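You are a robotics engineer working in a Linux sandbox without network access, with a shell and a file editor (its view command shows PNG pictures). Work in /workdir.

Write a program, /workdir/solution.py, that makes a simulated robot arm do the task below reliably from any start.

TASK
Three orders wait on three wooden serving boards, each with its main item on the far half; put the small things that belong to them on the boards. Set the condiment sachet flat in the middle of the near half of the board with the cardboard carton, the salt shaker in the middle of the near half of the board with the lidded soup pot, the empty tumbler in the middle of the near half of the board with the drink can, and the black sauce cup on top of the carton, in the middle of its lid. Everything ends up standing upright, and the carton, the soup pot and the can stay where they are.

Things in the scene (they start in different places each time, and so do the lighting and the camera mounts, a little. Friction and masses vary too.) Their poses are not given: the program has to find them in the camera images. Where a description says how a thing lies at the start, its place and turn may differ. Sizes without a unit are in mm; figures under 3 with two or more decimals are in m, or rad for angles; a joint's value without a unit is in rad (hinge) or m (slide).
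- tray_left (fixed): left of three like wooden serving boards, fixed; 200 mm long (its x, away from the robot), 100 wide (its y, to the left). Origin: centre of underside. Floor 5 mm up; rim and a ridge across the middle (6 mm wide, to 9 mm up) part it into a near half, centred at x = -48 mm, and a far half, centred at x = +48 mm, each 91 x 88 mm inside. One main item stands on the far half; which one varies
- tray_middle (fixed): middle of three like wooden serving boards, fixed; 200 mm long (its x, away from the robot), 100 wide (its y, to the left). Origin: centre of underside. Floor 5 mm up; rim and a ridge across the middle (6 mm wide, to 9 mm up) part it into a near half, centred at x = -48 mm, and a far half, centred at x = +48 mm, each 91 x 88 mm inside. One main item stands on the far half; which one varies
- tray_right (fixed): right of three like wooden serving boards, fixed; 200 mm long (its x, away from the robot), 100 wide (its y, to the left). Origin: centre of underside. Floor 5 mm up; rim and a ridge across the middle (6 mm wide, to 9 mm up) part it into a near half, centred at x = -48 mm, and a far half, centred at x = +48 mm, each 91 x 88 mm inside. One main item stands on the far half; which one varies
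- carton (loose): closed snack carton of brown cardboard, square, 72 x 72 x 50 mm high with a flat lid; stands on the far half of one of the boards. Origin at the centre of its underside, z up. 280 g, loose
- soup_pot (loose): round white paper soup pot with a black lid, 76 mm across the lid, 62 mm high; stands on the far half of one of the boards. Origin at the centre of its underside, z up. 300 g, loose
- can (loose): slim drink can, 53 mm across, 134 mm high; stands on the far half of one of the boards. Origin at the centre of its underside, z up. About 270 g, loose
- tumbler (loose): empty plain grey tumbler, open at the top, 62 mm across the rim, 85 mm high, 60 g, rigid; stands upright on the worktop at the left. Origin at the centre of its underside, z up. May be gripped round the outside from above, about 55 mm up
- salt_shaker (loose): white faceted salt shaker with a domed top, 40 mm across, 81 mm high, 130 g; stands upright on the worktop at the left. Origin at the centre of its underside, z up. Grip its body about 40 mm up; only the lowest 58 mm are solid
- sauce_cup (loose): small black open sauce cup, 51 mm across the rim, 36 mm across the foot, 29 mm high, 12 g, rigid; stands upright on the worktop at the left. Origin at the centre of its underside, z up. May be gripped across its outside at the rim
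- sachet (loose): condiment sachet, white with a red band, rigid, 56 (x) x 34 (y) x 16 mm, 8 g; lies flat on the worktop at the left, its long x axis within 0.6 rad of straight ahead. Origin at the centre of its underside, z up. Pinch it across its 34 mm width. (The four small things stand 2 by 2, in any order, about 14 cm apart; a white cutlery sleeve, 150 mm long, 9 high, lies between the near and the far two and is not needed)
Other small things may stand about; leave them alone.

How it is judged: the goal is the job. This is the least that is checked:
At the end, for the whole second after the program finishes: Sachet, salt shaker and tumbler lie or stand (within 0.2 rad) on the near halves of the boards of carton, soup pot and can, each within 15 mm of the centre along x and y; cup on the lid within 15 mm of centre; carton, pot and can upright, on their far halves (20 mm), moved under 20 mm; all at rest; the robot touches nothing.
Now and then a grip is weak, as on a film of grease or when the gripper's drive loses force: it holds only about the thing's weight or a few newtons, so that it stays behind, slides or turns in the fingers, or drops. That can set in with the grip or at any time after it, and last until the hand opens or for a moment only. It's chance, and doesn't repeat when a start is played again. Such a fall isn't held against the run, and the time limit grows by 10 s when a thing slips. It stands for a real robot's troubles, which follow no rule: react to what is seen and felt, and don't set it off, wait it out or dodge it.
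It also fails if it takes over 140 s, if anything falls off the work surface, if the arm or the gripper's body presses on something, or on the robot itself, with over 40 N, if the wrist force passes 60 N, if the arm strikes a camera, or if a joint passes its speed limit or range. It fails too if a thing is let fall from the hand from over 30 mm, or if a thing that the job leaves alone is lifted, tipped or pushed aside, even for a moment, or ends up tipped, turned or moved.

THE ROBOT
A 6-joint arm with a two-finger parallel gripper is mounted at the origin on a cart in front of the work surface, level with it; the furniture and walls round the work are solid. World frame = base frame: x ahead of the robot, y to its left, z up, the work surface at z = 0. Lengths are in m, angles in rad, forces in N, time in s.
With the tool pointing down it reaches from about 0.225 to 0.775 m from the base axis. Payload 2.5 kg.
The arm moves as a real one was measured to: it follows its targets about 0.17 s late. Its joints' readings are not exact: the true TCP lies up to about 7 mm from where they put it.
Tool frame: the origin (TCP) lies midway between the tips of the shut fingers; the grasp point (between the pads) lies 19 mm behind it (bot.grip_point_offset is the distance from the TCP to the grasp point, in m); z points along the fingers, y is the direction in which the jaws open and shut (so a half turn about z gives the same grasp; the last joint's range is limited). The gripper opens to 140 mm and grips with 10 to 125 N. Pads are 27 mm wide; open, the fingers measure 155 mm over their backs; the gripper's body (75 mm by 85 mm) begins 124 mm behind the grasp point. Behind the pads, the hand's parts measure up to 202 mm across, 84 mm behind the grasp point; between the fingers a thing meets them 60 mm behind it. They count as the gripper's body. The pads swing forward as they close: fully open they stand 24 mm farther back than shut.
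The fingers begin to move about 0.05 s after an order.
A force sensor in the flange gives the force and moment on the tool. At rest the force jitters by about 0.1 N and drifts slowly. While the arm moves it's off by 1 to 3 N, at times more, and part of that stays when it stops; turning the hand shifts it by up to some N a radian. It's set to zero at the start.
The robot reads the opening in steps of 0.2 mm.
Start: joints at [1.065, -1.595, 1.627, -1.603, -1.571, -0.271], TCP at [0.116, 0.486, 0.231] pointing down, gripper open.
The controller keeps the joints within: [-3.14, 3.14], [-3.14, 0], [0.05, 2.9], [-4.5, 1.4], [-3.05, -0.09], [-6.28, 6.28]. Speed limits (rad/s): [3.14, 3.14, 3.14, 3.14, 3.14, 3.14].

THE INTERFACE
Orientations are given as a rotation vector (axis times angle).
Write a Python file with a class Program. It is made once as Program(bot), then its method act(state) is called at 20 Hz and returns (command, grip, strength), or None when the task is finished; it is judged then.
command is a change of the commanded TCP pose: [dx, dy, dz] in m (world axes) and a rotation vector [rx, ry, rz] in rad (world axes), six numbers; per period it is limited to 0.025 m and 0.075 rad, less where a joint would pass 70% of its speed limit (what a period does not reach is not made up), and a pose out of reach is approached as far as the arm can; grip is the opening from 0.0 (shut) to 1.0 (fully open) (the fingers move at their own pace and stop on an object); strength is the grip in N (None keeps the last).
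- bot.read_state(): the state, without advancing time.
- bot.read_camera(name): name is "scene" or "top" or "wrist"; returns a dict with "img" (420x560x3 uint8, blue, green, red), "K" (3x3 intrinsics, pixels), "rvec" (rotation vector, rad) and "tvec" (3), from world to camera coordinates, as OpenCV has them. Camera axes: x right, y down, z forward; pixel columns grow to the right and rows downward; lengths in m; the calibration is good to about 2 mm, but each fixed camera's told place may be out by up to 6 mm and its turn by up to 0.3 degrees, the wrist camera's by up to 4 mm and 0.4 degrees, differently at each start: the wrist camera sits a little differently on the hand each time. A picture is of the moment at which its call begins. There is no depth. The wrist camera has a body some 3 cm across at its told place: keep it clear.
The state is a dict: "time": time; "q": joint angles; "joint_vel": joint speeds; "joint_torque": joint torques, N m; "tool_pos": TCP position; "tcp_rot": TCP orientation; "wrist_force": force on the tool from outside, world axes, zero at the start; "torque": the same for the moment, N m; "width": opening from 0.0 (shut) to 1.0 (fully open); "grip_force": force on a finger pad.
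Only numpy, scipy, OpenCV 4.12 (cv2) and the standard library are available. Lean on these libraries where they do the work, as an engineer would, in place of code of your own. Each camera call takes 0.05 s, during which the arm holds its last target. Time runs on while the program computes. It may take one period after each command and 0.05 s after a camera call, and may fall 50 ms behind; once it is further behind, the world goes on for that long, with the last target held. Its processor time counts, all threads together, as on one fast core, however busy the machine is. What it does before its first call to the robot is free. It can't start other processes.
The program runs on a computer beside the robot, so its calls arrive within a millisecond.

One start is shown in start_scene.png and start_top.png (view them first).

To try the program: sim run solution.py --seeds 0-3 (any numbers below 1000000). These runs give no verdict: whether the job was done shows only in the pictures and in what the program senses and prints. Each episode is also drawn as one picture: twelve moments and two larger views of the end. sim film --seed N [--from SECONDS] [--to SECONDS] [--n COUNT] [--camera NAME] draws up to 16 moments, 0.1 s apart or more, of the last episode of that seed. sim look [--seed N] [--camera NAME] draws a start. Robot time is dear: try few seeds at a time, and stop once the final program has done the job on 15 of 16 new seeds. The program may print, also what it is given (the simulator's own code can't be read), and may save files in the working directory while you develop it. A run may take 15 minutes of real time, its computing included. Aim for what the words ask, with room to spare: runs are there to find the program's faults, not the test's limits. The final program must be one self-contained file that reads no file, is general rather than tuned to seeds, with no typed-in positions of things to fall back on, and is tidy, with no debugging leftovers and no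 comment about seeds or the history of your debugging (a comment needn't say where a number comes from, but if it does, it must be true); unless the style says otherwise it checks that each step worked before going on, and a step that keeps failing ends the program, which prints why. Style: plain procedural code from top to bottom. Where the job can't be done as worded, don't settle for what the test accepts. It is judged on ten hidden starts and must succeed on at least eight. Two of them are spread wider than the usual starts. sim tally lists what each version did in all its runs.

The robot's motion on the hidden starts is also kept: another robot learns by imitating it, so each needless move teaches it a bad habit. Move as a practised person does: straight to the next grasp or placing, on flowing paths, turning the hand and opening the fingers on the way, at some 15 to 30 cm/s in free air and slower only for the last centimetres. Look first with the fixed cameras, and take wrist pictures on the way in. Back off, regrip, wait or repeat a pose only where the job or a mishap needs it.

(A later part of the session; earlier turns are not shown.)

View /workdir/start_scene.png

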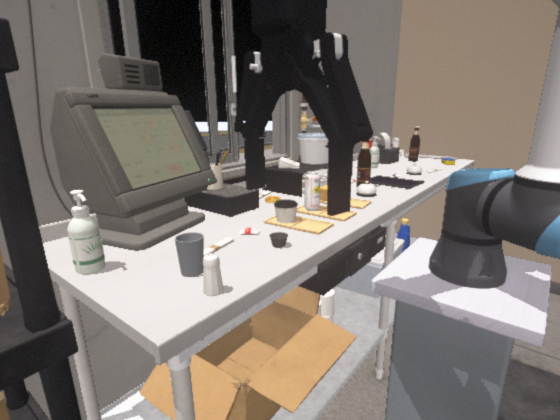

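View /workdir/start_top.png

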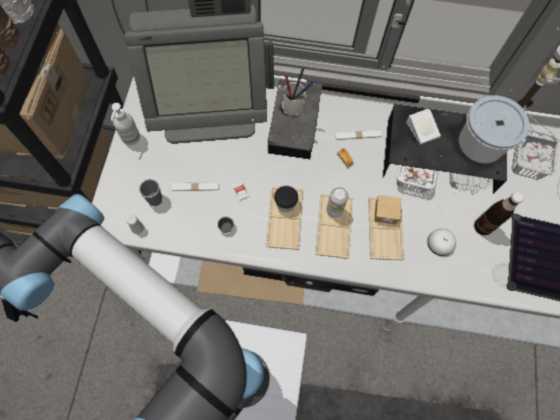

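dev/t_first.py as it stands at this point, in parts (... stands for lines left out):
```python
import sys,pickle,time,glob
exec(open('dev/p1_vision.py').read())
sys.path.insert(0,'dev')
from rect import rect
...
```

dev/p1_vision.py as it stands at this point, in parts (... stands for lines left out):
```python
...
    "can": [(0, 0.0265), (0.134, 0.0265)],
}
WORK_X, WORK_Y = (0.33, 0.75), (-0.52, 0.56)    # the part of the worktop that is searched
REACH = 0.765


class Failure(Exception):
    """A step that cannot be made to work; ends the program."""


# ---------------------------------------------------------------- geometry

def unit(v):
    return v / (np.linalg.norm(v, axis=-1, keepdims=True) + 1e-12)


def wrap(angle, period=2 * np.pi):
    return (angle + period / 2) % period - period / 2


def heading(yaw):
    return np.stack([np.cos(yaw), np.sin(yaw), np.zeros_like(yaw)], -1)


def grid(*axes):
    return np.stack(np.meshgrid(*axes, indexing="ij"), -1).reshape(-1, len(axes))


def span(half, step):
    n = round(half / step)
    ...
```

```bash
cd /workdir; cat > dev/p2_wrist.py <<'E'


# ---------------------------------------------------------------- the robot's shape

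def tip_setback(opening):
    """How far the fingertips stand behind the TCP: they swing on 100 mm links."""
    return 0.1 - np.sqrt(0.01 - (opening / 2 - 0.005) ** 2)


def finger_parts(opening):
    """Corner points of pad, knuckle and link of the +y finger, in the tool frame."""
    y, z = opening / 2, -tip_setback(opening)
    knuckle = grid([-0.019, 0.019], [y - 0.004, y + 0.031], [z - 0.060, z - 0.090])
    return (grid([-0.0135, 0.0135], [y, y + 0.0075], [z, z - 0.065]), knuckle,
            np.vstack([knuckle, grid([-0.019, 0.019], [0.005, 0.068], [-0.15])]))


def hand_points(opening):
    """Points on the outside of the hand and its camera, in the tool frame."""
    y, z = opening / 2, -tip_setback(opening)
    edge = [(0.0135, y, z), (0.0135, y + 0.0075, z), (0.0135, y + 0.0075, z - 0.028),
            (0.0135, y + 0.010, z - 0.050), (0.019, y + 0.028, z - 0.064), (0.019, y + 0.031, z - 0.084),
            (0.019, max(y + 0.020, 0.062), z - 0.115), (0.019, 0.068, -0.150), (0.038, 0.043, -0.143)]
    points = [np.array(edge) * (a, b, 1) for a in (-1, 1) for b in (-1, 1)]
    return np.vstack(points + [[(0.038, 0, -0.143), (-0.038, 0, -0.143), (0.088, 0.005, -0.208)]])


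def arm_points(q):
    """Points along the arm's links, from the shoulder to the flange (UR5e dimensions)."""
    out, across = heading(q[0]), heading(q[0] + np.pi / 2)
    pitch = np.cumsum(q[1:4])
    shoulder = 0.1625 * UP
    elbow = shoulder + 0.425 * (np.cos(pitch[0]) * out - np.sin(pitch[0]) * UP)
    wrist = elbow + 0.3922 * (np.cos(pitch[1]) * out - np.sin(pitch[1]) * UP)
    bend = wrist + 0.1333 * across
    last = bend - 0.0997 * (np.sin(pitch[2]) * out + np.cos(pitch[2]) * UP)
    return [shoulder + 0.138 * across, elbow + 0.138 * across, elbow, wrist, bend, last]


def cover_hand(view, state):
    frame, opening = Rotation.from_rotvec(state["tcp_rot"]), state["width"] * MAX_OPENING
    for part in finger_parts(opening):
        for side in (-1, 1):
            cover(view, frame.apply(part * (1, side, 1)) + state["tool_pos"], 3)


def fixed_view(robot, name):
    """A fixed camera's picture with the robot masked."""
    state = robot.bot.read_state()
    view = make_view(robot.bot.read_camera(name))
    if name == "top":
        joints = arm_points(state["q"])
        joints.append(state["tool_pos"] + Rotation.from_rotvec(state["tcp_rot"]).apply((0, 0, -0.15)))
        ball = 0.058 * unit(grid(*[(-1, 0, 1)] * 3))
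        for a, b in zip(joints[:-1], joints[1:]):
            cover(view, np.vstack([a + ball, b + ball]), 1)
    cover_hand(view, state)
    return view


# ---------------------------------------------------------------- wrist camera

def calibrate_wrist(robot):
    """How far the wrist camera sits from its told place, from where it sees the open pads."""
    state = robot.bot.read_state()
    view = make_view(robot.bot.read_camera("wrist"))
    frame = Rotation.from_rotvec(state["tcp_rot"]).as_matrix()
    view.rot, view.eye = view.rot @ frame, frame.T @ (view.eye - state["tool_pos"])
    x, y, z = 0.0125, MAX_OPENING / 2, -tip_setback(MAX_OPENING)
    pad = np.array([(-x, y, z - 0.035), (-x, y, z), (x, y, z), (x, y + 0.007, z), (x, y + 0.007, z - 0.03)])
    outline = np.vstack([strokes(pad * (1, side, 1), 0.002) for side in (-1, 1)])
    field = edge_field(view, "light", 0.05, 1.0)
    best, score = climb(lambda p: edge_score(view, field, posed(outline, p[:, :3], p[:, 3])),
                        np.zeros(4), (0.0075, 0.0075, 0.006, 0), (0.0015, 0.0015, 0.002, 0.004), 4)
    return -best[:3] if score > 0.5 else np.zeros(3)


def wrist_view(robot):
    """A wrist picture with the fingers, and what they hold, masked."""
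    state = robot.bot.read_state()
    view = make_view(robot.bot.read_camera("wrist"))
    frame = Rotation.from_rotvec(state["tcp_rot"])
    view.eye = view.eye + frame.apply(robot.mount)
    cover_hand(view, state)
    if robot.load is not None:
        cover(view, frame.apply(robot.load) + state["tool_pos"], 4)
    return view


def crop(view, points, margin):
    """The part of a view round some points, or None if they are out of the picture."""
    pixels = project(view, points).reshape(-1, 2)
    size = view.free.shape[::-1]
    x0, y0 = np.clip(pixels.min(0) - margin, 0, size).astype(int)
    x1, y1 = np.clip(pixels.max(0) + margin, 0, size).astype(int)
    if min(x1 - x0, y1 - y0) < 2 * margin:
        return None
    K = view.K - [[0, 0, x0], [0, 0, y0], [0, 0, 0]]
    return Record(img=view.img[y0:y1, x0:x1], free=view.free[y0:y1, x0:x1], K=K, rot=view.rot, eye=view.eye)


def shown(view, points):
    """The share of the points that is in the picture and not masked."""
    return sample(view.free, project(view, points).reshape(1, -1, 2)).mean()


def sight_thing(view, thing, reach):
    """Place, yaw and score of a small thing in a wrist picture, within `reach` of where it is thought to be."""
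    z = thing.place[2]
    if shown(view, shape_points(thing)) < 0.6:
        return thing.place, thing.yaw, 0.0
    view = crop(view, shape_points(thing)[:, None] + grid([-reach, reach], [-reach, reach], [0]), 6)
    light = edge_field(view, "light", 0.015, 1.0)
    if thing.name == "sachet":
        red = edge_field(view, "red", 0.05, 1.0)
        band = rectangle(SACHET_BAND, SACHET[1], 0.008, 0.004)
        band[..., 2] += 0.008 * np.sqrt(np.clip(1 - (2 * band[..., 1] / SACHET[1]) ** 2, 0, 1))
        outline = rectangle(*SACHET[:2], 0.008, 0.006)

        def score(p):
            return (0.6 * edge_score(view, red, posed(band, at_height(p, z), p[:, 2]), 1)
                    + 0.4 * edge_score(view, light, posed(outline, at_height(p, z), p[:, 2]), 1))

        best, value = climb(score, (*thing.place[:2], thing.yaw), (reach, reach, 0.2), (0.002, 0.002, 0.1))
        return np.array([*best[:2], z]), best[2], value

    if thing.name == "shaker":
        bright = channel(view, "light")
        holes = cv2.morphologyEx(bright, cv2.MORPH_BLACKHAT, np.ones((7, 7))) * view.free
        holes = cv2.GaussianBlur(cv2.dilate(np.clip(holes / 0.4, 0, 1), np.ones((5, 5))), (0, 0), 1)
        circles = np.stack([heading(np.arange(12) * np.pi / 6) * r + 0.079 * UP for r in (0.0065, 0.0125)])

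    def score(p):
        value = round_score(view, light, thing.name, at_height(p, z), 0.005)
        if thing.name == "shaker":
            dots = [sample(holes, project(view, posed(c, at_height(p, z), 0))).mean(1) for c in circles]
            value = 0.7 * value + 0.5 * (dots[0] - dots[1])
        return value

    best, value = climb(score, thing.place[:2], (reach, reach), (0.0015, 0.0015))
    return np.array([*best, z]), thing.yaw, value


def sight_board(view, board, main, reach):
    """Place (with its height), yaw and score of a board in a wrist picture."""
    cover(view, shape_points(main), 2)
    outline = rectangle(*BOARD, 0.008)
    world = posed(outline, board.place, board.yaw)[0]
    # An edge that faces the camera is bounded by the board's foot, the others by its rim.
    outward = np.cross(world[:, 1] - world[:, 0], UP)
    outline[np.sum(outward * (view.eye - world[:, 0]), 1) > 0, :, 2] = 0
    ends = np.abs(outline[:, :, 0].mean(1)) > BOARD[0] / 2 - 0.001
    share = shown(view, world)
    if share < 0.4 or shown(view, world[ends]) < 0.2:
        return board.place, board.yaw, 0.0
    view = crop(view, world, 40)
    field = edge_field(view, "warm", 0.02, 1.2)

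    def score(p):
        return edge_score(view, field, posed(outline, p[:, :3], p[:, 3]), 1) / share

    best, _ = climb(score, (*board.place, board.yaw), (reach, reach, 0, 0.02), (0.002, 0.002, 0.006, 0.02), 1)
    best, value = climb(score, best, (0.002, 0.002, 0.008, 0.01), (0.001, 0.001, 0.002, 0.01), 2)
    return best[:3], best[3], value


def sight_carton(view, carton):
    """Place, yaw and score of the carton in a wrist picture, from the edges of its lid."""
    lid = rectangle(*CARTON, 0.005)
    share = shown(view, posed(lid, carton.place, carton.yaw))
    if share < 0.5:
        return carton.place, carton.yaw, 0.0
    view = crop(view, shape_points(carton), 30)
    red, light = edge_field(view, "red", 0.01, 1.2), edge_field(view, "light", 0.02, 1.2)

    def score(p):
        outline = posed(lid, at_height(p, carton.place[2]), p[:, 2])
        return (edge_score(view, red, outline, 1) + edge_score(view, light, outline)) / (2 * share)

    best, value = climb(score, (*carton.place[:2], carton.yaw), (0.01, 0.01, 0.16), (0.002, 0.002, 0.04), 2)
    return np.array([*best[:2], carton.place[2]]), best[2], value
E
cat > dev/p3_motion.py <<'E'


# ---------------------------------------------------------------- planning

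def pointing_down(yaw):
    """Tool pointing down with its x axis, the camera's side, along `yaw`."""
    return Rotation.from_euler("xz", [np.pi, yaw])


def shape_points(thing):
    """Points on the outside of a thing, in the world."""
    if thing.name in PROFILE:
        points = body_points(thing.name)
    else:
        size = BOXES[thing.name]
        points = np.vstack([rectangle(*size[:2], z, 0.02)[:, 0] for z in (0, size[2])])
    return posed(points, thing.place, thing.yaw)[0]


def obstacles(world, but):
    """Everything except `but` as upright cylinders: rows of x, y, radius, top."""
    rows = []
    for thing in world.things.values():
        if thing is but:
            continue
        if thing.name in PROFILE:
            centres, radius = thing.place[None], max(r for _, r in PROFILE[thing.name])
        else:
            length, width, _ = BOXES[thing.name]
            radius = min(width / 2, 0.018)
            xs = np.linspace(radius - length / 2, length / 2 - radius, round(length / 0.025))
            centres = posed(grid(xs, np.unique([radius - width / 2, width / 2 - radius]), [0]),
                            thing.place, thing.yaw)[0]
            radius += 0.003
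        top = shape_points(thing)[:, 2].max()
        rows += [(x, y, radius, top) for x, y, _ in centres]
    return np.array(rows, np.float32)


def clearance(points, cylinders):
    """Least distance from each of n point sets (n, m, 3) to the cylinders and the furniture."""
    points = points.astype(np.float32)
    x, y, z = (points[..., i, None] for i in range(3))
    aside = np.hypot(x - cylinders[:, 0], y - cylinders[:, 1]) - cylinders[:, 2]
    gap = np.maximum(aside, z - cylinders[:, 3]).min(2)
    # Furniture lines the back of the worktop, just beyond the arm's reach.
    furniture = np.maximum(FREE_RADIUS - np.hypot(points[..., 0], points[..., 1]), points[..., 2] - 0.2)
    return np.minimum(gap, furniture).min(1)


def choose_yaw(world, thing, tcp, opening, wishes):
    """The yaw nearest the wished ones at which the hand has room round a round thing."""
    yaws = np.arctan2(tcp[1], tcp[0]) + span(1.6, 0.05)
    hand = pointing_down(0).apply(hand_points(opening))
    room = clearance(posed(hand, tcp, yaws), obstacles(world, thing))
    cost = sum((yaws - wish) ** 2 for wish in wishes) / len(wishes) + 150 * np.clip(0.018 - room, 0, None)
    return yaws[cost.argmin()]


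def route(start, goal, rise, fall, height, bulge, corner):
    """Straight up by `rise`, an arch at `height` bowed sideways by `bulge`, straight down by `fall`."""
    a, b = start + rise * UP, goal + fall * UP
    a_top, b_top = (np.array([*p[:2], max(height, p[2] + 0.6 * min(reach, 0.04))])
                    for p, reach in ((a, rise and 1), (b, 1)))
    if not rise:
        a_top = a
    side = bulge * unit(np.cross(UP, b - a))
    middle = [a_top + f * (b_top - a_top) + side for f in (corner, 1 - corner)]
    for point in middle:
        point[2] = max(point[2], height)
    controls = np.array([a, a_top, *middle, b_top, b])
    arch = BSpline([0, 0, 0, 0, 1, 2, 3, 3, 3, 3], controls, 3)(np.linspace(0, 3, 90))
    points = np.vstack([start, arch, goal])
    along = np.r_[0, np.cumsum(np.linalg.norm(np.diff(points, axis=0), axis=1) + 1e-9)]
    s = np.linspace(0, along[-1], max(8, round(along[-1] / 0.002)))
    return s, np.stack([np.interp(s, along, p) for p in points.T], 1)


def turn_share(s, length, rise, fall):
    """How much of the hand's turn is done at path distance s: all of it within the arch."""
    u = np.clip((s - rise) / max(0.85 * (length - rise - fall), 1e-3), 0, 1)
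    return u * u * (3 - 2 * u)


def plan(robot, goal, frame, rise, fall, body, cylinders, creep=0.0):
    """The cheapest arch to the goal on which `body` (tool frame) stays clear, with its timing."""
    start, turn = robot.target, (frame * robot.frame.inv()).as_rotvec()
    distance = np.linalg.norm((goal - start)[:2])
    lowest = goal[2] + fall + 0.02
    options = grid(lowest + np.arange(0, 0.2, 0.025), [0, -0.05, 0.05, -0.1, 0.1, -0.16, 0.16], [0.3, 0.1])
    cost = (2 * options[:, 0] + np.hypot(distance, 2 * options[:, 1]) + 0.1 * np.abs(options[:, 1])
            - 0.1 * options[:, 2])
    best = None
    for height, bulge, corner in options[np.argsort(cost)]:
        s, path = route(start, goal, rise, fall, height, bulge, corner)
        share = turn_share(s, s[-1], rise, fall)
        some = np.flatnonzero((s >= rise) & (s <= s[-1] - fall))[::7]
        frames = (Rotation.from_rotvec(share[some, None] * turn) * robot.frame).as_matrix()
        room = clearance(body @ frames.transpose(0, 2, 1) + path[some, None], cylinders)
        # Near its ends a path need not be roomier than the ends themselves.
        wanted = np.minimum(MARGIN, np.minimum(room[0] + 0.15 * (s[some] - rise),
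                                               room[-1] + 0.15 * (s[some[-1]] - s[some])))
        radius = np.hypot(path[:, 0], path[:, 1])
        lack = max((wanted - room).max(), radius.max() - max(REACH, radius[0], radius[-1]),
                   min(WORK_X[0] + 0.02, start[0], goal[0]) - path[:, 0].min())
        if best is None or lack < best[0]:
            best = lack, s, path, share
        if lack < 0.001:
            break
    _, s, path, share = best
    return timed(robot, s, path, share[:, None] * turn, creep)


def timed(robot, s, path, turns, creep):
    """A move along the path within the limits on speed, turn rate and acceleration."""
    ds = s[1]
    bend = np.linalg.norm(np.gradient(np.gradient(path, ds, axis=0), ds, axis=0), axis=1)
    twist = np.linalg.norm(np.gradient(turns, ds, axis=0), axis=1)
    speed = np.minimum(SPEED, np.minimum(np.sqrt(ACCEL / (bend + 1e-6)), TURN_RATE / (twist + 1e-6)))
    speed[s > s[-1] - creep] = CREEP
    speed[[0, -1]] = 0
    squared = speed ** 2
    squared = np.minimum.accumulate(squared - 2 * ACCEL * s) + 2 * ACCEL * s
    squared = np.minimum.accumulate((squared + 2 * BRAKE * s)[::-1])[::-1] - 2 * BRAKE * s
    speed = np.sqrt(np.clip(squared, 0, None))
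    times = np.r_[0, np.cumsum(2 * ds / (speed[1:] + speed[:-1]))]
    return Record(times=times, s=s, length=s[-1], path=path, turns=turns, frame=robot.frame, clock=0.0,
                  stamp=None, shift=np.zeros(6), correction=np.zeros(6))


def straight(robot, goal, creep=0.0):
    s = np.linspace(0, max(np.linalg.norm(goal - robot.target), 1e-4), 40)
    return timed(robot, s, np.linspace(robot.target, goal, 40), np.zeros((40, 3)), creep)


# ---------------------------------------------------------------- moving

def limited(vector, limit):
    return vector * min(1.0, limit / (np.linalg.norm(vector) + 1e-12))


def command(robot, target, frame):
    """One control period, towards a pose. Leaves the sudden part of the wrist force in robot.jolt."""
    step = limited(target - robot.target, 0.022)
    turn = limited((frame * robot.frame.inv()).as_rotvec(), 0.07)
    robot.target, robot.frame = robot.target + step, Rotation.from_rotvec(turn) * robot.frame
    yield np.r_[step, turn], robot.opening / MAX_OPENING, GRIP
    robot.jolt = robot.state["wrist_force"] - robot.force
    robot.force = robot.force + 0.15 * robot.jolt


def pause(robot, periods):
    for _ in range(periods):
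        yield from command(robot, robot.target, robot.frame)


def opening_now(robot):
    return robot.state["width"] * MAX_OPENING


def advance(robot, move, distance, touch=None):
    """Follows a move up to a distance along it, without stopping there.

    With `touch`, it ends at once, and returns True, when pushed up by that force.
    """
    until = np.interp(distance, move.s, move.times)
    while move.clock < until:
        now = robot.bot.read_state()["time"]
        move.clock += PERIOD if move.stamp is None else np.clip(now - move.stamp, PERIOD, 1.6 * PERIOD)
        move.stamp = now
        gap = 0.35 * (move.correction - move.shift)
        move.shift += np.r_[limited(gap[:3], 0.005), limited(gap[3:], 0.03)]
        point, turn = ([np.interp(move.clock, move.times, v) for v in a.T] for a in (move.path, move.turns))
        frame = Rotation.from_rotvec(move.shift[3:]) * Rotation.from_rotvec(turn) * move.frame
        yield from command(robot, point + move.shift[:3], frame)
        if (yield from felt(robot, touch)):
            return True
    return False


def felt(robot, touch):
    """Reacts to what the hand feels in this period; True if it has touched down."""
    if touch and robot.jolt[2] > touch:
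        yield from command(robot, np.array([*robot.target[:2], robot.state["tool_pos"][2] + 0.0005]), robot.frame)
        return True
    if np.linalg.norm(robot.jolt) > BUMP:
        yield from command(robot, robot.state["tool_pos"] + 0.004 * unit(robot.jolt), robot.frame)
        raise Mishap("the hand bumped into something")
    if robot.load is not None and opening_now(robot) < 0.6 * robot.held_width:
        raise Mishap("it slipped out of the fingers")
    return False


def settle(robot, touch=None):
    """Lets the arm, which lags, catch up with its target."""
    for _ in range(12):
        if np.linalg.norm(robot.state["tool_pos"] - robot.target) < 0.0012:
            return False
        yield from pause(robot, 1)
        if (yield from felt(robot, touch)):
            return True
    robot.target = np.array(robot.state["tool_pos"])
    return False


def set_fingers(robot, opening):
    """Moves the fingers and waits until they have stopped."""
    robot.opening = opening
    yield from pause(robot, 2)
    for _ in range(20):
        before = opening_now(robot)
        yield from pause(robot, 1)
        if abs(opening_now(robot) - before) < 0.0005:
            return
E
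cat > dev/p4_job.py <<'E'


# ---------------------------------------------------------------- the job

def shift_unseen(world, offset):
    """The top camera errs alike everywhere: pass a wrist correction on to all it alone has placed."""
    for item in [*world.things.values(), *world.boards.values()]:
        if not item.sighted:
            item.place = item.place + offset


def update_thing(robot, world, thing):
    """Refines a small thing's pose from a wrist picture; True if it was seen."""
    place, yaw, score = sight_thing(wrist_view(robot), thing, 0.008 if thing.sighted else 0.021)
    if score < SEEN:
        return False
    offset, first = place - thing.place, not thing.sighted
    thing.place, thing.yaw, thing.sighted = place, yaw, True
    if first:
        shift_unseen(world, offset)
    return True


def update_board(robot, world, name):
    """Refines a board's pose, and the worktop's height, from a wrist picture."""
    board, main = world.boards[name], world.things[name]
    view = wrist_view(robot)
    if name == "carton" and board.sighted:
        place, yaw, score = sight_carton(view, main)
        if score > max(SEEN, main.score):
            main.place, main.yaw, main.score, main.sighted = place, yaw, score, True
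    place, yaw, score = sight_board(view, board, main, 0.004 if board.sighted else 0.018)
    if score < SEEN:
        return
    offset = place - board.place
    board.place, board.yaw, board.sighted = place, yaw, True
    shift_unseen(world, offset)
    if not main.sighted:
        main.place, main.yaw = half(board, 1) + BOARD_FLOOR * UP, yaw


def destination(world, name):
    """Where the middle of a small thing's underside belongs, and the yaw there."""
    if name == "cup":
        carton = world.things["carton"]
        return carton.place + CARTON[2] * UP, carton.yaw
    board = world.boards[BELONGS_TO[name]]
    return half(board, -1) + BOARD_FLOOR * UP, board.yaw


def height_of(name):
    return PROFILE[name][-1][0] if name in PROFILE else BOXES[name][2]


def pick(robot, world, thing, last):
    name = thing.name
    width, depth, spare = GRASP[name]
    opening = width + spare
    tcp = thing.place + depth * UP
    yaw_now = robot.frame.as_euler("xyz")[2]
    bearing = np.arctan2(tcp[1], tcp[0])
    yaw = thing.yaw if name == "sachet" else choose_yaw(
        world, thing, tcp, opening, (bearing, destination(world, name)[1]))
    rise = height_of(last.name) - GRASP[last.name][1] + 0.008 if last else 0.0
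    fall = height_of(name) - depth + 0.02
    if not last:
        robot.opening = opening
    move = plan(robot, tcp, pointing_down(yaw), rise, fall, hand_points(opening), obstacles(world, None),
                creep=0.004 if name == "sachet" else 0.0)
    if last:
        yield from advance(robot, move, rise + 0.04)
        robot.opening = opening
        update_thing(robot, world, last)
        print(last.name, "off by", (last.place - destination(world, last.name)[0]).round(4))
    seen = False
    for before in (0.14, 0.07, 0.005):
        yield from advance(robot, move, move.length - fall - before)
        seen = update_thing(robot, world, thing) or seen
        move.correction = np.r_[thing.place + depth * UP - tcp, 0, 0, (thing.yaw - yaw) * (name == "sachet")]
    if not seen:
        raise Failure(f"the {name} is not where it was seen")
    if not (yield from advance(robot, move, move.length, TOUCH)):
        yield from settle(robot, TOUCH)
    yield from set_fingers(robot, 0.0)
    robot.held_width = opening_now(robot)
    print(name, "held", robot.held_width, robot.state["grip_force"], robot.state["tool_pos"].round(4))
    robot.load = robot.frame.inv().apply(shape_points(thing) - robot.state["tool_pos"])
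    return robot.state["tool_pos"][2] - thing.place[2]


def put(robot, world, thing, depth):
    name = thing.name
    spot, spot_yaw = destination(world, name)
    yaw_now = robot.frame.as_euler("xyz")[2]
    yaw = spot_yaw if name == "sachet" else np.clip(yaw_now, spot_yaw - 0.15, spot_yaw + 0.15)
    pick_level = thing.place[2]
    tcp = spot + (depth - 0.008) * UP
    fall = 0.025
    move = plan(robot, tcp, pointing_down(yaw), 0.012, fall,
                np.vstack([hand_points(robot.held_width), robot.load]), obstacles(world, thing), creep=0.012)
    board = BELONGS_TO[name]
    for before in (0.16, 0.09, 0.03):
        yield from advance(robot, move, move.length - fall - before)
        update_board(robot, world, board)
        move.correction[:3] = destination(world, name)[0] - spot
        move.correction[2] += thing.place[2] - pick_level if thing.sighted else 0
        move.correction[2] = 0
    touched = yield from advance(robot, move, move.length, TOUCH)
    if not touched:
        touched = yield from settle(robot, TOUCH)
    print(name, "touched", touched, "dz", robot.state["tool_pos"][2] - (spot[2] + depth), "spot z", spot[2], destination(world, name)[0][2], "pick level", pick_level)
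    robot.load = None
    thing.place, thing.yaw = destination(world, name)
    yield from set_fingers(robot, robot.held_width + GRASP[name][2])


def job(robot):
    top, scene = fixed_view(robot, "top"), fixed_view(robot, "scene")
    robot.mount = calibrate_wrist(robot)
    boards, things = first_look(top, scene)
    for name, board in boards.items():
        things[name] = Record(name=name, place=half(board, 1) + BOARD_FLOOR * UP, yaw=board.yaw, score=0.0)
    for item in [*things.values(), *boards.values()]:
        item.sighted = False
    world = Record(boards=boards, things=things)
    tall = sorted(["tumbler", "shaker"], key=lambda n: boards[BELONGS_TO[n]].place[1])
    last = None
    for name in tall + ["sachet", "cup"]:
        depth = yield from pick(robot, world, things[name], last)
        yield from put(robot, world, things[name], depth)
        last = things[name]
    move = straight(robot, robot.target + 0.08 * UP)
    yield from advance(robot, move, move.length)
    update_thing(robot, world, last)
    print(last.name, "off by", (last.place - destination(world, last.name)[0]).round(4))


def run(robot):
    try:
        yield from job(robot)
    except (Failure, Mishap) as reason:
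        print(f"Stopped: {reason}.")
        yield from pause(robot, 20)


class Program:
    def __init__(self, bot):
        state = bot.read_state()
        self.robot = Record(bot=bot, state=state, target=np.array(state["tool_pos"]),
                            frame=Rotation.from_rotvec(state["tcp_rot"]), opening=MAX_OPENING,
                            force=np.zeros(3), jolt=np.zeros(3), mount=np.zeros(3), load=None, held_width=0.0)
        self.steps = run(self.robot)

    def act(self, state):
        self.robot.state = state
        return next(self.steps, None)
E
python3 - <<'E'
s=open('dev/p1_vision.py').read()
s=s.replace('''REACH = 0.765

''','''REACH = 0.765
FREE_RADIUS = 0.79
SACHET_BAND = 0.020
BOXES = {"carton": CARTON, "sachet": SACHET, "sleeve": SLEEVE}
BELONGS_TO = {"tumbler": "can", "shaker": "pot", "sachet": "carton", "cup": "carton"}

# Width to grip, height of the TCP above the thing's underside, extra opening on the way in and out.
GRASP = {"tumbler": (0.062, 0.038, 0.022), "shaker": (0.040, 0.024, 0.022),
         "sachet": (0.034, 0.004, 0.018), "cup": (0.051, 0.012, 0.020)}

# ---------------------------------------------------------------- motion and sensing

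PERIOD = 0.05
MAX_OPENING = 0.140
SPEED, CREEP, TURN_RATE = 0.27, 0.015, 1.0      # m/s, m/s, rad/s
ACCEL, BRAKE = 0.8, 0.5                         # m/s^2
MARGIN = 0.022                                  # room kept in free air
GRIP, TOUCH, BUMP = 20.0, 3.0, 15.0             # N
SEEN = 0.3                                      # least outline score that counts as a sighting


class Mishap(Exception):
    """Something went wrong that a fresh look and another try may put right."""

''')
open('dev/p1_vision.py','w').write(s)
E
cat > dev/logger.py <<'E'

# ======== dev instrumentation
import pickle as _pk, time as _tm
_L=dict(st=[],sight=[],shots=[],plans=[])
def _wrap(fn):
    f=globals()[fn]
    def g(view,item,*a):
        import copy
        v=Record(**vars(view)); v.free=view.free.astype(np.uint8); it=copy.deepcopy(item); aa=copy.deepcopy(a)
        t=_tm.process_time(); r=f(view,item,*a); t=_tm.process_time()-t
        _L['sight'].append((fn,v,it,aa,r,_L['st'][-1][0]['time'] if _L['st'] else 0,t)); return r
    globals()[fn]=g
for _f in [k for k in list(globals()) if k.startswith('sight_')]: _wrap(_f)
class _Bot:
    def __init__(s,b): s.b=b; s.grip_point_offset=b.grip_point_offset
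    def read_state(s): return s.b.read_state()
    def read_camera(s,n):
        st=s.b.read_state(); c=s.b.read_camera(n); _L['shots'].append((n,c,st)); return c
_P=Program
_print=print
def print(*a): _print('[%.1f]'%(_L['st'][-1][0]['time'] if _L['st'] else 0),*a)
class Program(_P):
    def __init__(s,bot): _P.__init__(s,_Bot(bot))
    def act(s,st):
        r=s.robot; _L['st'].append((st,r.target.copy(),r.opening,r.jolt.copy(),r.load is not None))
        try: c=_P.act(s,st)
        except Exception:
            import traceback; _print(traceback.format_exc()); c=None
        if c is not None and 'HOOK' in globals(): c=HOOK(r,st,c)
        if c is None:
            n='/workdir/data/run_%d.pkl'%(_tm.time_ns()//1000%10**10); _pk.dump(_L,open(n,'wb')); _print('log',n)
        return c
E
cat > dev/build.sh <<'E'
cd /workdir; cat dev/p[0-9]_*.py > solution.py; cat solution.py dev/logger.py > dev/run.py
E
sh dev/build.sh; time sim run dev/run.py --seeds 0
```

```text
seed 0: ran (28.12 s, 0.42 s of it while the program computed)
  peaks (forces smoothed over 0.04 s; joint_speed as a share of its limit): {'wrist_N': 30.41, 'joint_speed': 0.33}
  printed:
    [4.5] tumbler held 0.06070500000000001 20.205031408913783 [0.6804 0.1302 0.0384]
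    [7.2] tumbler touched True dz -0.002032599235908761 spot z 0.005 0.005 pick level 0.0
    [8.1] tumbler off by [0.0004 0.0002 0.    ]
    [10.8] shaker held 0.035226 19.669450413202867 [0.6034 0.3334 0.0243]
    [13.2] shaker touched True dz -0.0019910714724675066 spot z 0.005 0.006200000000000001 pick level 0.0
    [14.2] shaker off by [0.0009 0.0004 0.    ]
    [16.0] sachet held 0.033003000000000005 20.68245381116867 [0.4118 0.2986 0.0055]
    [19.3] sachet touched True dz -0.0006496080332096567 spot z 0.006200000000000001 0.006200000000000001 pick level 0.0012000000000000001
    [20.0] sachet off by [ 0.0005 -0.0003  0.    ]
    [22.8] cup held 0.047880000000000006 19.510610474803798 [0.5305 0.2342 0.0136]
    [25.8] cup touched True dz 0.003892582057352989 spot z 0.0514 0.0514 pick level 0.0012000000000000001
    [26.8] cup off by [-0.0007  0.0002  0.    ]
    log /workdir/data/run_7141172230.pkl
seed 0 drawn, picture: /workdir/pics/film_50_0.png
1 run

real	0m53.610s
user	0m0.022s
sys	0m0.016s
```

View /workdir/pics/film_50_0.png

```bash
cd /workdir; cat > dev/show.py <<'E'
import sys,pickle,glob,os
exec(open('solution.py').read())
f=sys.argv[1] if len(sys.argv)>1 else max(glob.glob('data/run_*'),key=os.path.getmtime)
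L=pickle.load(open(f,'rb'));np.set_printoptions(precision=4,suppress=True,linewidth=200)
def draw(view,im,seg,col):
    for a in project(view,seg.reshape(-1,3)): cv2.circle(im,tuple(np.int32(a*16)),12,col,-1,cv2.LINE_AA,4)
ims=[]
for fn,v,it,a,r,t,cpu in L['sight']:
    im=v.img.copy(); im[...,0][v.free==0]=120
    name=getattr(it,'name','board')
    if fn=='sight_board': seg=posed(rectangle(*BOARD,.008)[:,0],r[0],r[1])
    elif fn=='sight_carton': seg=posed(rectangle(*CARTON,.008)[:,0],r[0],r[1])
    elif name=='sachet': seg=posed(rectangle(*SACHET[:2],.008,.006)[:,0],r[0],r[1])
    else: seg=posed(round_outline(name,.006)[:,0],r[0],facing(v,r[0][None]))
    draw(v,im,seg,(0,255,0)); cv2.putText(im,'%.1f %s %.2f'%(t,name,r[2]),(5,20),0,.7,(0,0,255),2)
    print('%.2f'%t,name,r[0],'%.3f score %.2f cpu %.3f'%(r[1],r[2],cpu),'eye',v.eye.round(2)); ims.append(cv2.resize(im[:340],None,fx=.7,fy=.7,interpolation=cv2.INTER_AREA))
ims+=[ims[0]*0]*(-len(ims)%5)
cv2.imwrite('m.png',np.vstack([np.hstack(ims[i:i+5]) for i in range(0,len(ims),5)]))
E
cat > dev/plot.py <<'E'
import sys,pickle,glob,os,numpy as np,cv2
f=sys.argv[1] if len(sys.argv)>1 else max(glob.glob('data/run_*'),key=os.path.getmtime)
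L=pickle.load(open(f,'rb'))['st']
t=np.array([s[0]['time'] for s in L]);P=np.array([s[0]['tool_pos'] for s in L]);J=np.array([s[3] for s in L])
v=np.r_[0,np.linalg.norm(np.diff(P,axis=0),axis=1)/np.diff(t)]
rows=[('z',P[:,2:],0,.25),('speed',v[:,None],0,.4),('jolt',J,-8,16),('width',np.array([[s[0]['width']*.14] for s in L]),0,.1),('grip',np.array([[s[0]['grip_force']] for s in L]),0,40)]
W=1900;H=180;im=np.full((H*len(rows)+500,W,3),255,np.uint8)
for k,(n,y,a,b) in enumerate(rows):
    for j in range(5): yy=k*H+H*j//4; cv2.line(im,(0,yy),(W,yy),(220,)*3 if j%4 else (0,0,0)); cv2.putText(im,'%.3g'%(b-(b-a)*j/4),(0,yy+11),0,.4,0) if j<4 else 0
    cv2.putText(im,n,(50,k*H+15),0,.5,0)
    for c in range(y.shape[1]): cv2.polylines(im,[np.int32(np.c_[t/t[-1]*W,k*H+H*(b-np.clip(y[:,c],a,b))/(b-a)])],False,[(0,0,255),(0,160,0),(255,0,0)][c+3-y.shape[1]],1,cv2.LINE_AA)
for s in range(0,int(t[-1])+1,2): cv2.putText(im,str(s),(int(s/t[-1]*W),H*len(rows)+12),0,.4,0)
for p,s in zip(P,L):
    col=(0,0,255) if s[4] else (255,0,0)
    cv2.circle(im,(int((.55-p[1])*900),int(H*5+20+(.72-p[0])*900)),2,col,-1); cv2.circle(im,(int(950+(.55-p[1])*900),int(H*5+400-p[2]*900)),2,col,-1)
cv2.imwrite('m1.png',im)
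E
python3 dev/show.py; python3 dev/plot.py
```

View /workdir/m.png

View /workdir/m1.png

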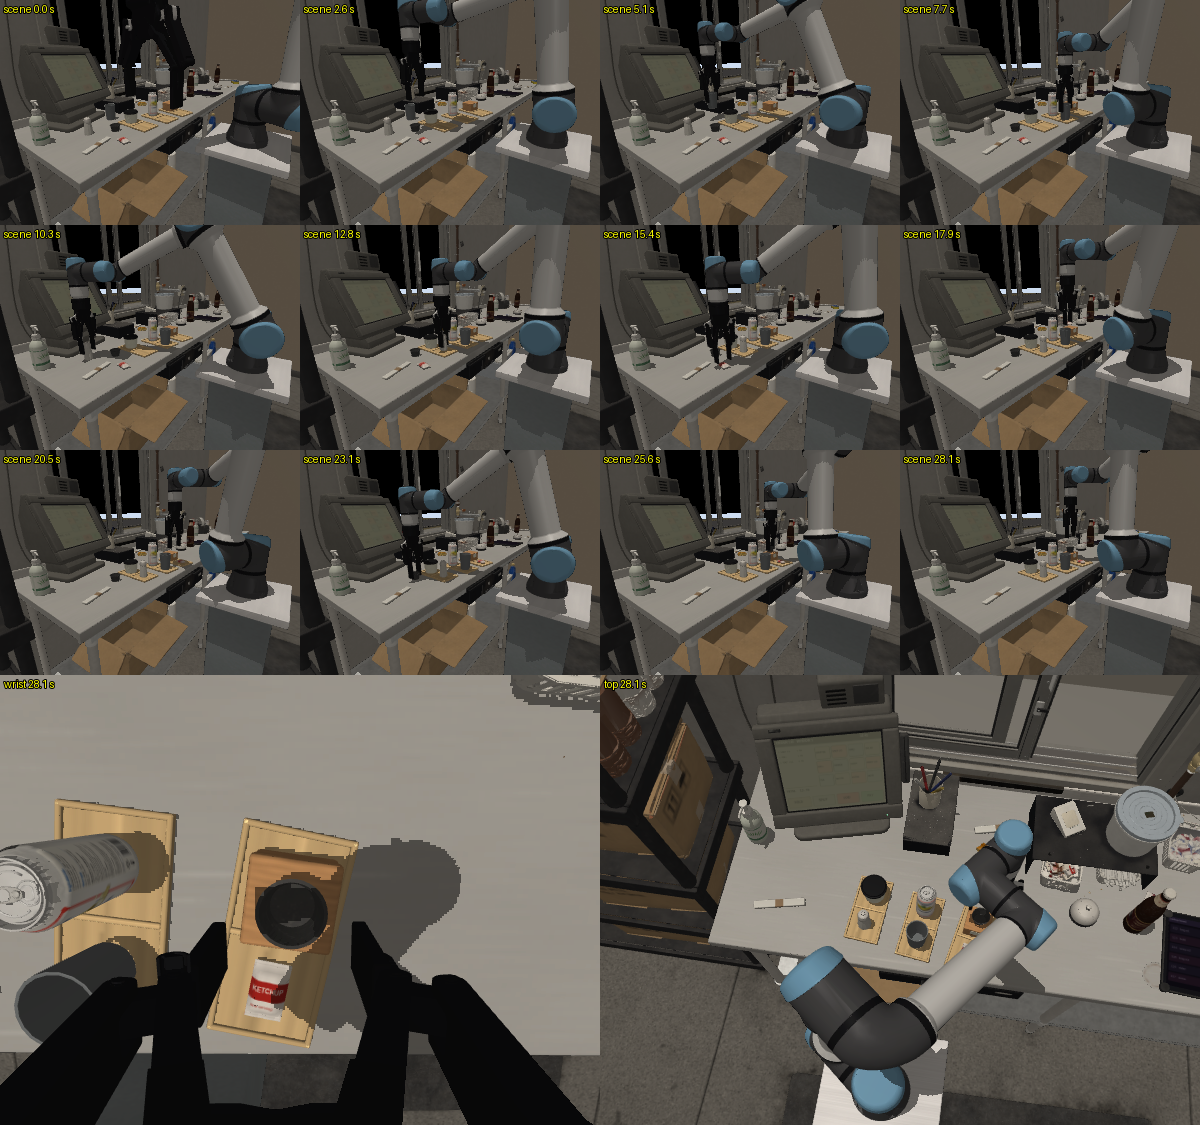

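```text
2.77 tumbler [0.6825 0.1299 0.    ] 0.000 score 0.53 cpu 0.019 eye [0.61 0.22 0.38]
3.07 tumbler [0.6814 0.1302 0.    ] 0.000 score 0.59 cpu 0.012 eye [0.67 0.18 0.36]
3.47 tumbler [0.6802 0.1302 0.    ] 0.000 score 0.59 cpu 0.008 eye [0.74 0.13 0.34]
5.72 board [ 0.4649 -0.0355  0.    ] -0.134 score 0.00 cpu 0.003 eye [0.59 0.08 0.35]
6.02 board [ 0.4649 -0.0355  0.    ] -0.134 score 0.00 cpu 0.000 eye [0.54 0.03 0.35]
6.32 board [ 0.4635 -0.0405  0.    ] -0.120 score 0.83 cpu 0.017 eye [ 0.5  -0.02  0.33]
8.12 tumbler [ 0.4162 -0.0345  0.005 ] -0.120 score 0.60 cpu 0.008 eye [ 0.49 -0.03  0.33]
9.07 shaker [0.6033 0.3353 0.    ] 0.000 score 0.65 cpu 0.012 eye [0.6  0.18 0.35]
9.37 shaker [0.6036 0.3345 0.    ] 0.000 score 0.63 cpu 0.009 eye [0.63 0.26 0.35]
9.77 shaker [0.6032 0.3333 0.    ] 0.000 score 0.66 cpu 0.012 eye [0.67 0.33 0.34]
11.72 board [0.4906 0.1193 0.    ] -0.086 score 0.00 cpu 0.003 eye [0.62 0.27 0.31]
12.02 board [0.4906 0.1193 0.    ] -0.086 score 0.00 cpu 0.000 eye [0.58 0.2  0.31]
12.32 board [0.4926 0.1179 0.0012] -0.086 score 0.81 cpu 0.023 eye [0.53 0.15 0.31]
14.22 shaker [0.4457 0.1224 0.0062] -0.086 score 0.62 cpu 0.008 eye [0.51 0.13 0.33]
14.52 sachet [0.4112 0.2974 0.0012] -0.226 score 0.43 cpu 0.016 eye [0.47 0.16 0.33]
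14.82 sachet [0.4117 0.2982 0.0012] -0.242 score 0.42 cpu 0.008 eye [0.46 0.22 0.32]
15.17 sachet [0.4117 0.2985 0.0012] -0.226 score 0.40 cpu 0.005 eye [0.48 0.27 0.28]
17.97 board [ 0.4447 -0.1923 -0.0036] -0.204 score 0.76 cpu 0.024 eye [ 0.47 -0.07  0.34]
18.27 carton [ 0.4885 -0.204   0.0014] -0.140 score 0.57 cpu 0.016 eye [ 0.47 -0.14  0.34]
18.27 board [ 0.4457 -0.1909  0.0012] -0.202 score 0.83 cpu 0.012 eye [ 0.47 -0.14  0.34]
18.52 carton [ 0.4877 -0.202   0.0014] -0.140 score 0.53 cpu 0.012 eye [ 0.47 -0.18  0.31]
18.52 board [ 0.4447 -0.1909  0.0012] -0.202 score 0.82 cpu 0.012 eye [ 0.47 -0.18  0.31]
19.97 sachet [ 0.3981 -0.1816  0.0062] -0.202 score 0.39 cpu 0.004 eye [ 0.47 -0.2   0.27]
21.37 cup [0.53   0.2347 0.0012] 0.000 score 0.63 cpu 0.012 eye [0.53 0.12 0.34]
21.62 cup [0.53   0.2347 0.0012] 0.000 score 0.65 cpu 0.008 eye [0.56 0.18 0.34]
21.97 cup [0.5303 0.2341 0.0012] 0.000 score 0.62 cpu 0.008 eye [0.6  0.23 0.3 ]
24.62 carton [ 0.4885 -0.2052  0.0014] -0.140 score 0.57 cpu 0.016 eye [ 0.49 -0.04  0.35]
24.62 board [ 0.4467 -0.1929 -0.0028] -0.202 score 0.82 cpu 0.012 eye [ 0.49 -0.04  0.35]
24.92 carton [ 0.4877 -0.204   0.0014] -0.140 score 0.60 cpu 0.012 eye [ 0.51 -0.12  0.35]
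24.92 board [ 0.4457 -0.1919 -0.0016] -0.198 score 0.81 cpu 0.008 eye [ 0.51 -0.12  0.35]
25.17 carton [ 0.4869 -0.2032  0.0014] -0.124 score 0.56 cpu 0.012 eye [ 0.54 -0.17  0.34]
25.17 board [ 0.4451 -0.1913 -0.0004] -0.198 score 0.81 cpu 0.012 eye [ 0.54 -0.17  0.34]
26.77 cup [ 0.487  -0.2038  0.0514] -0.140 score 0.53 cpu 0.009 eye [ 0.56 -0.21  0.36]
```

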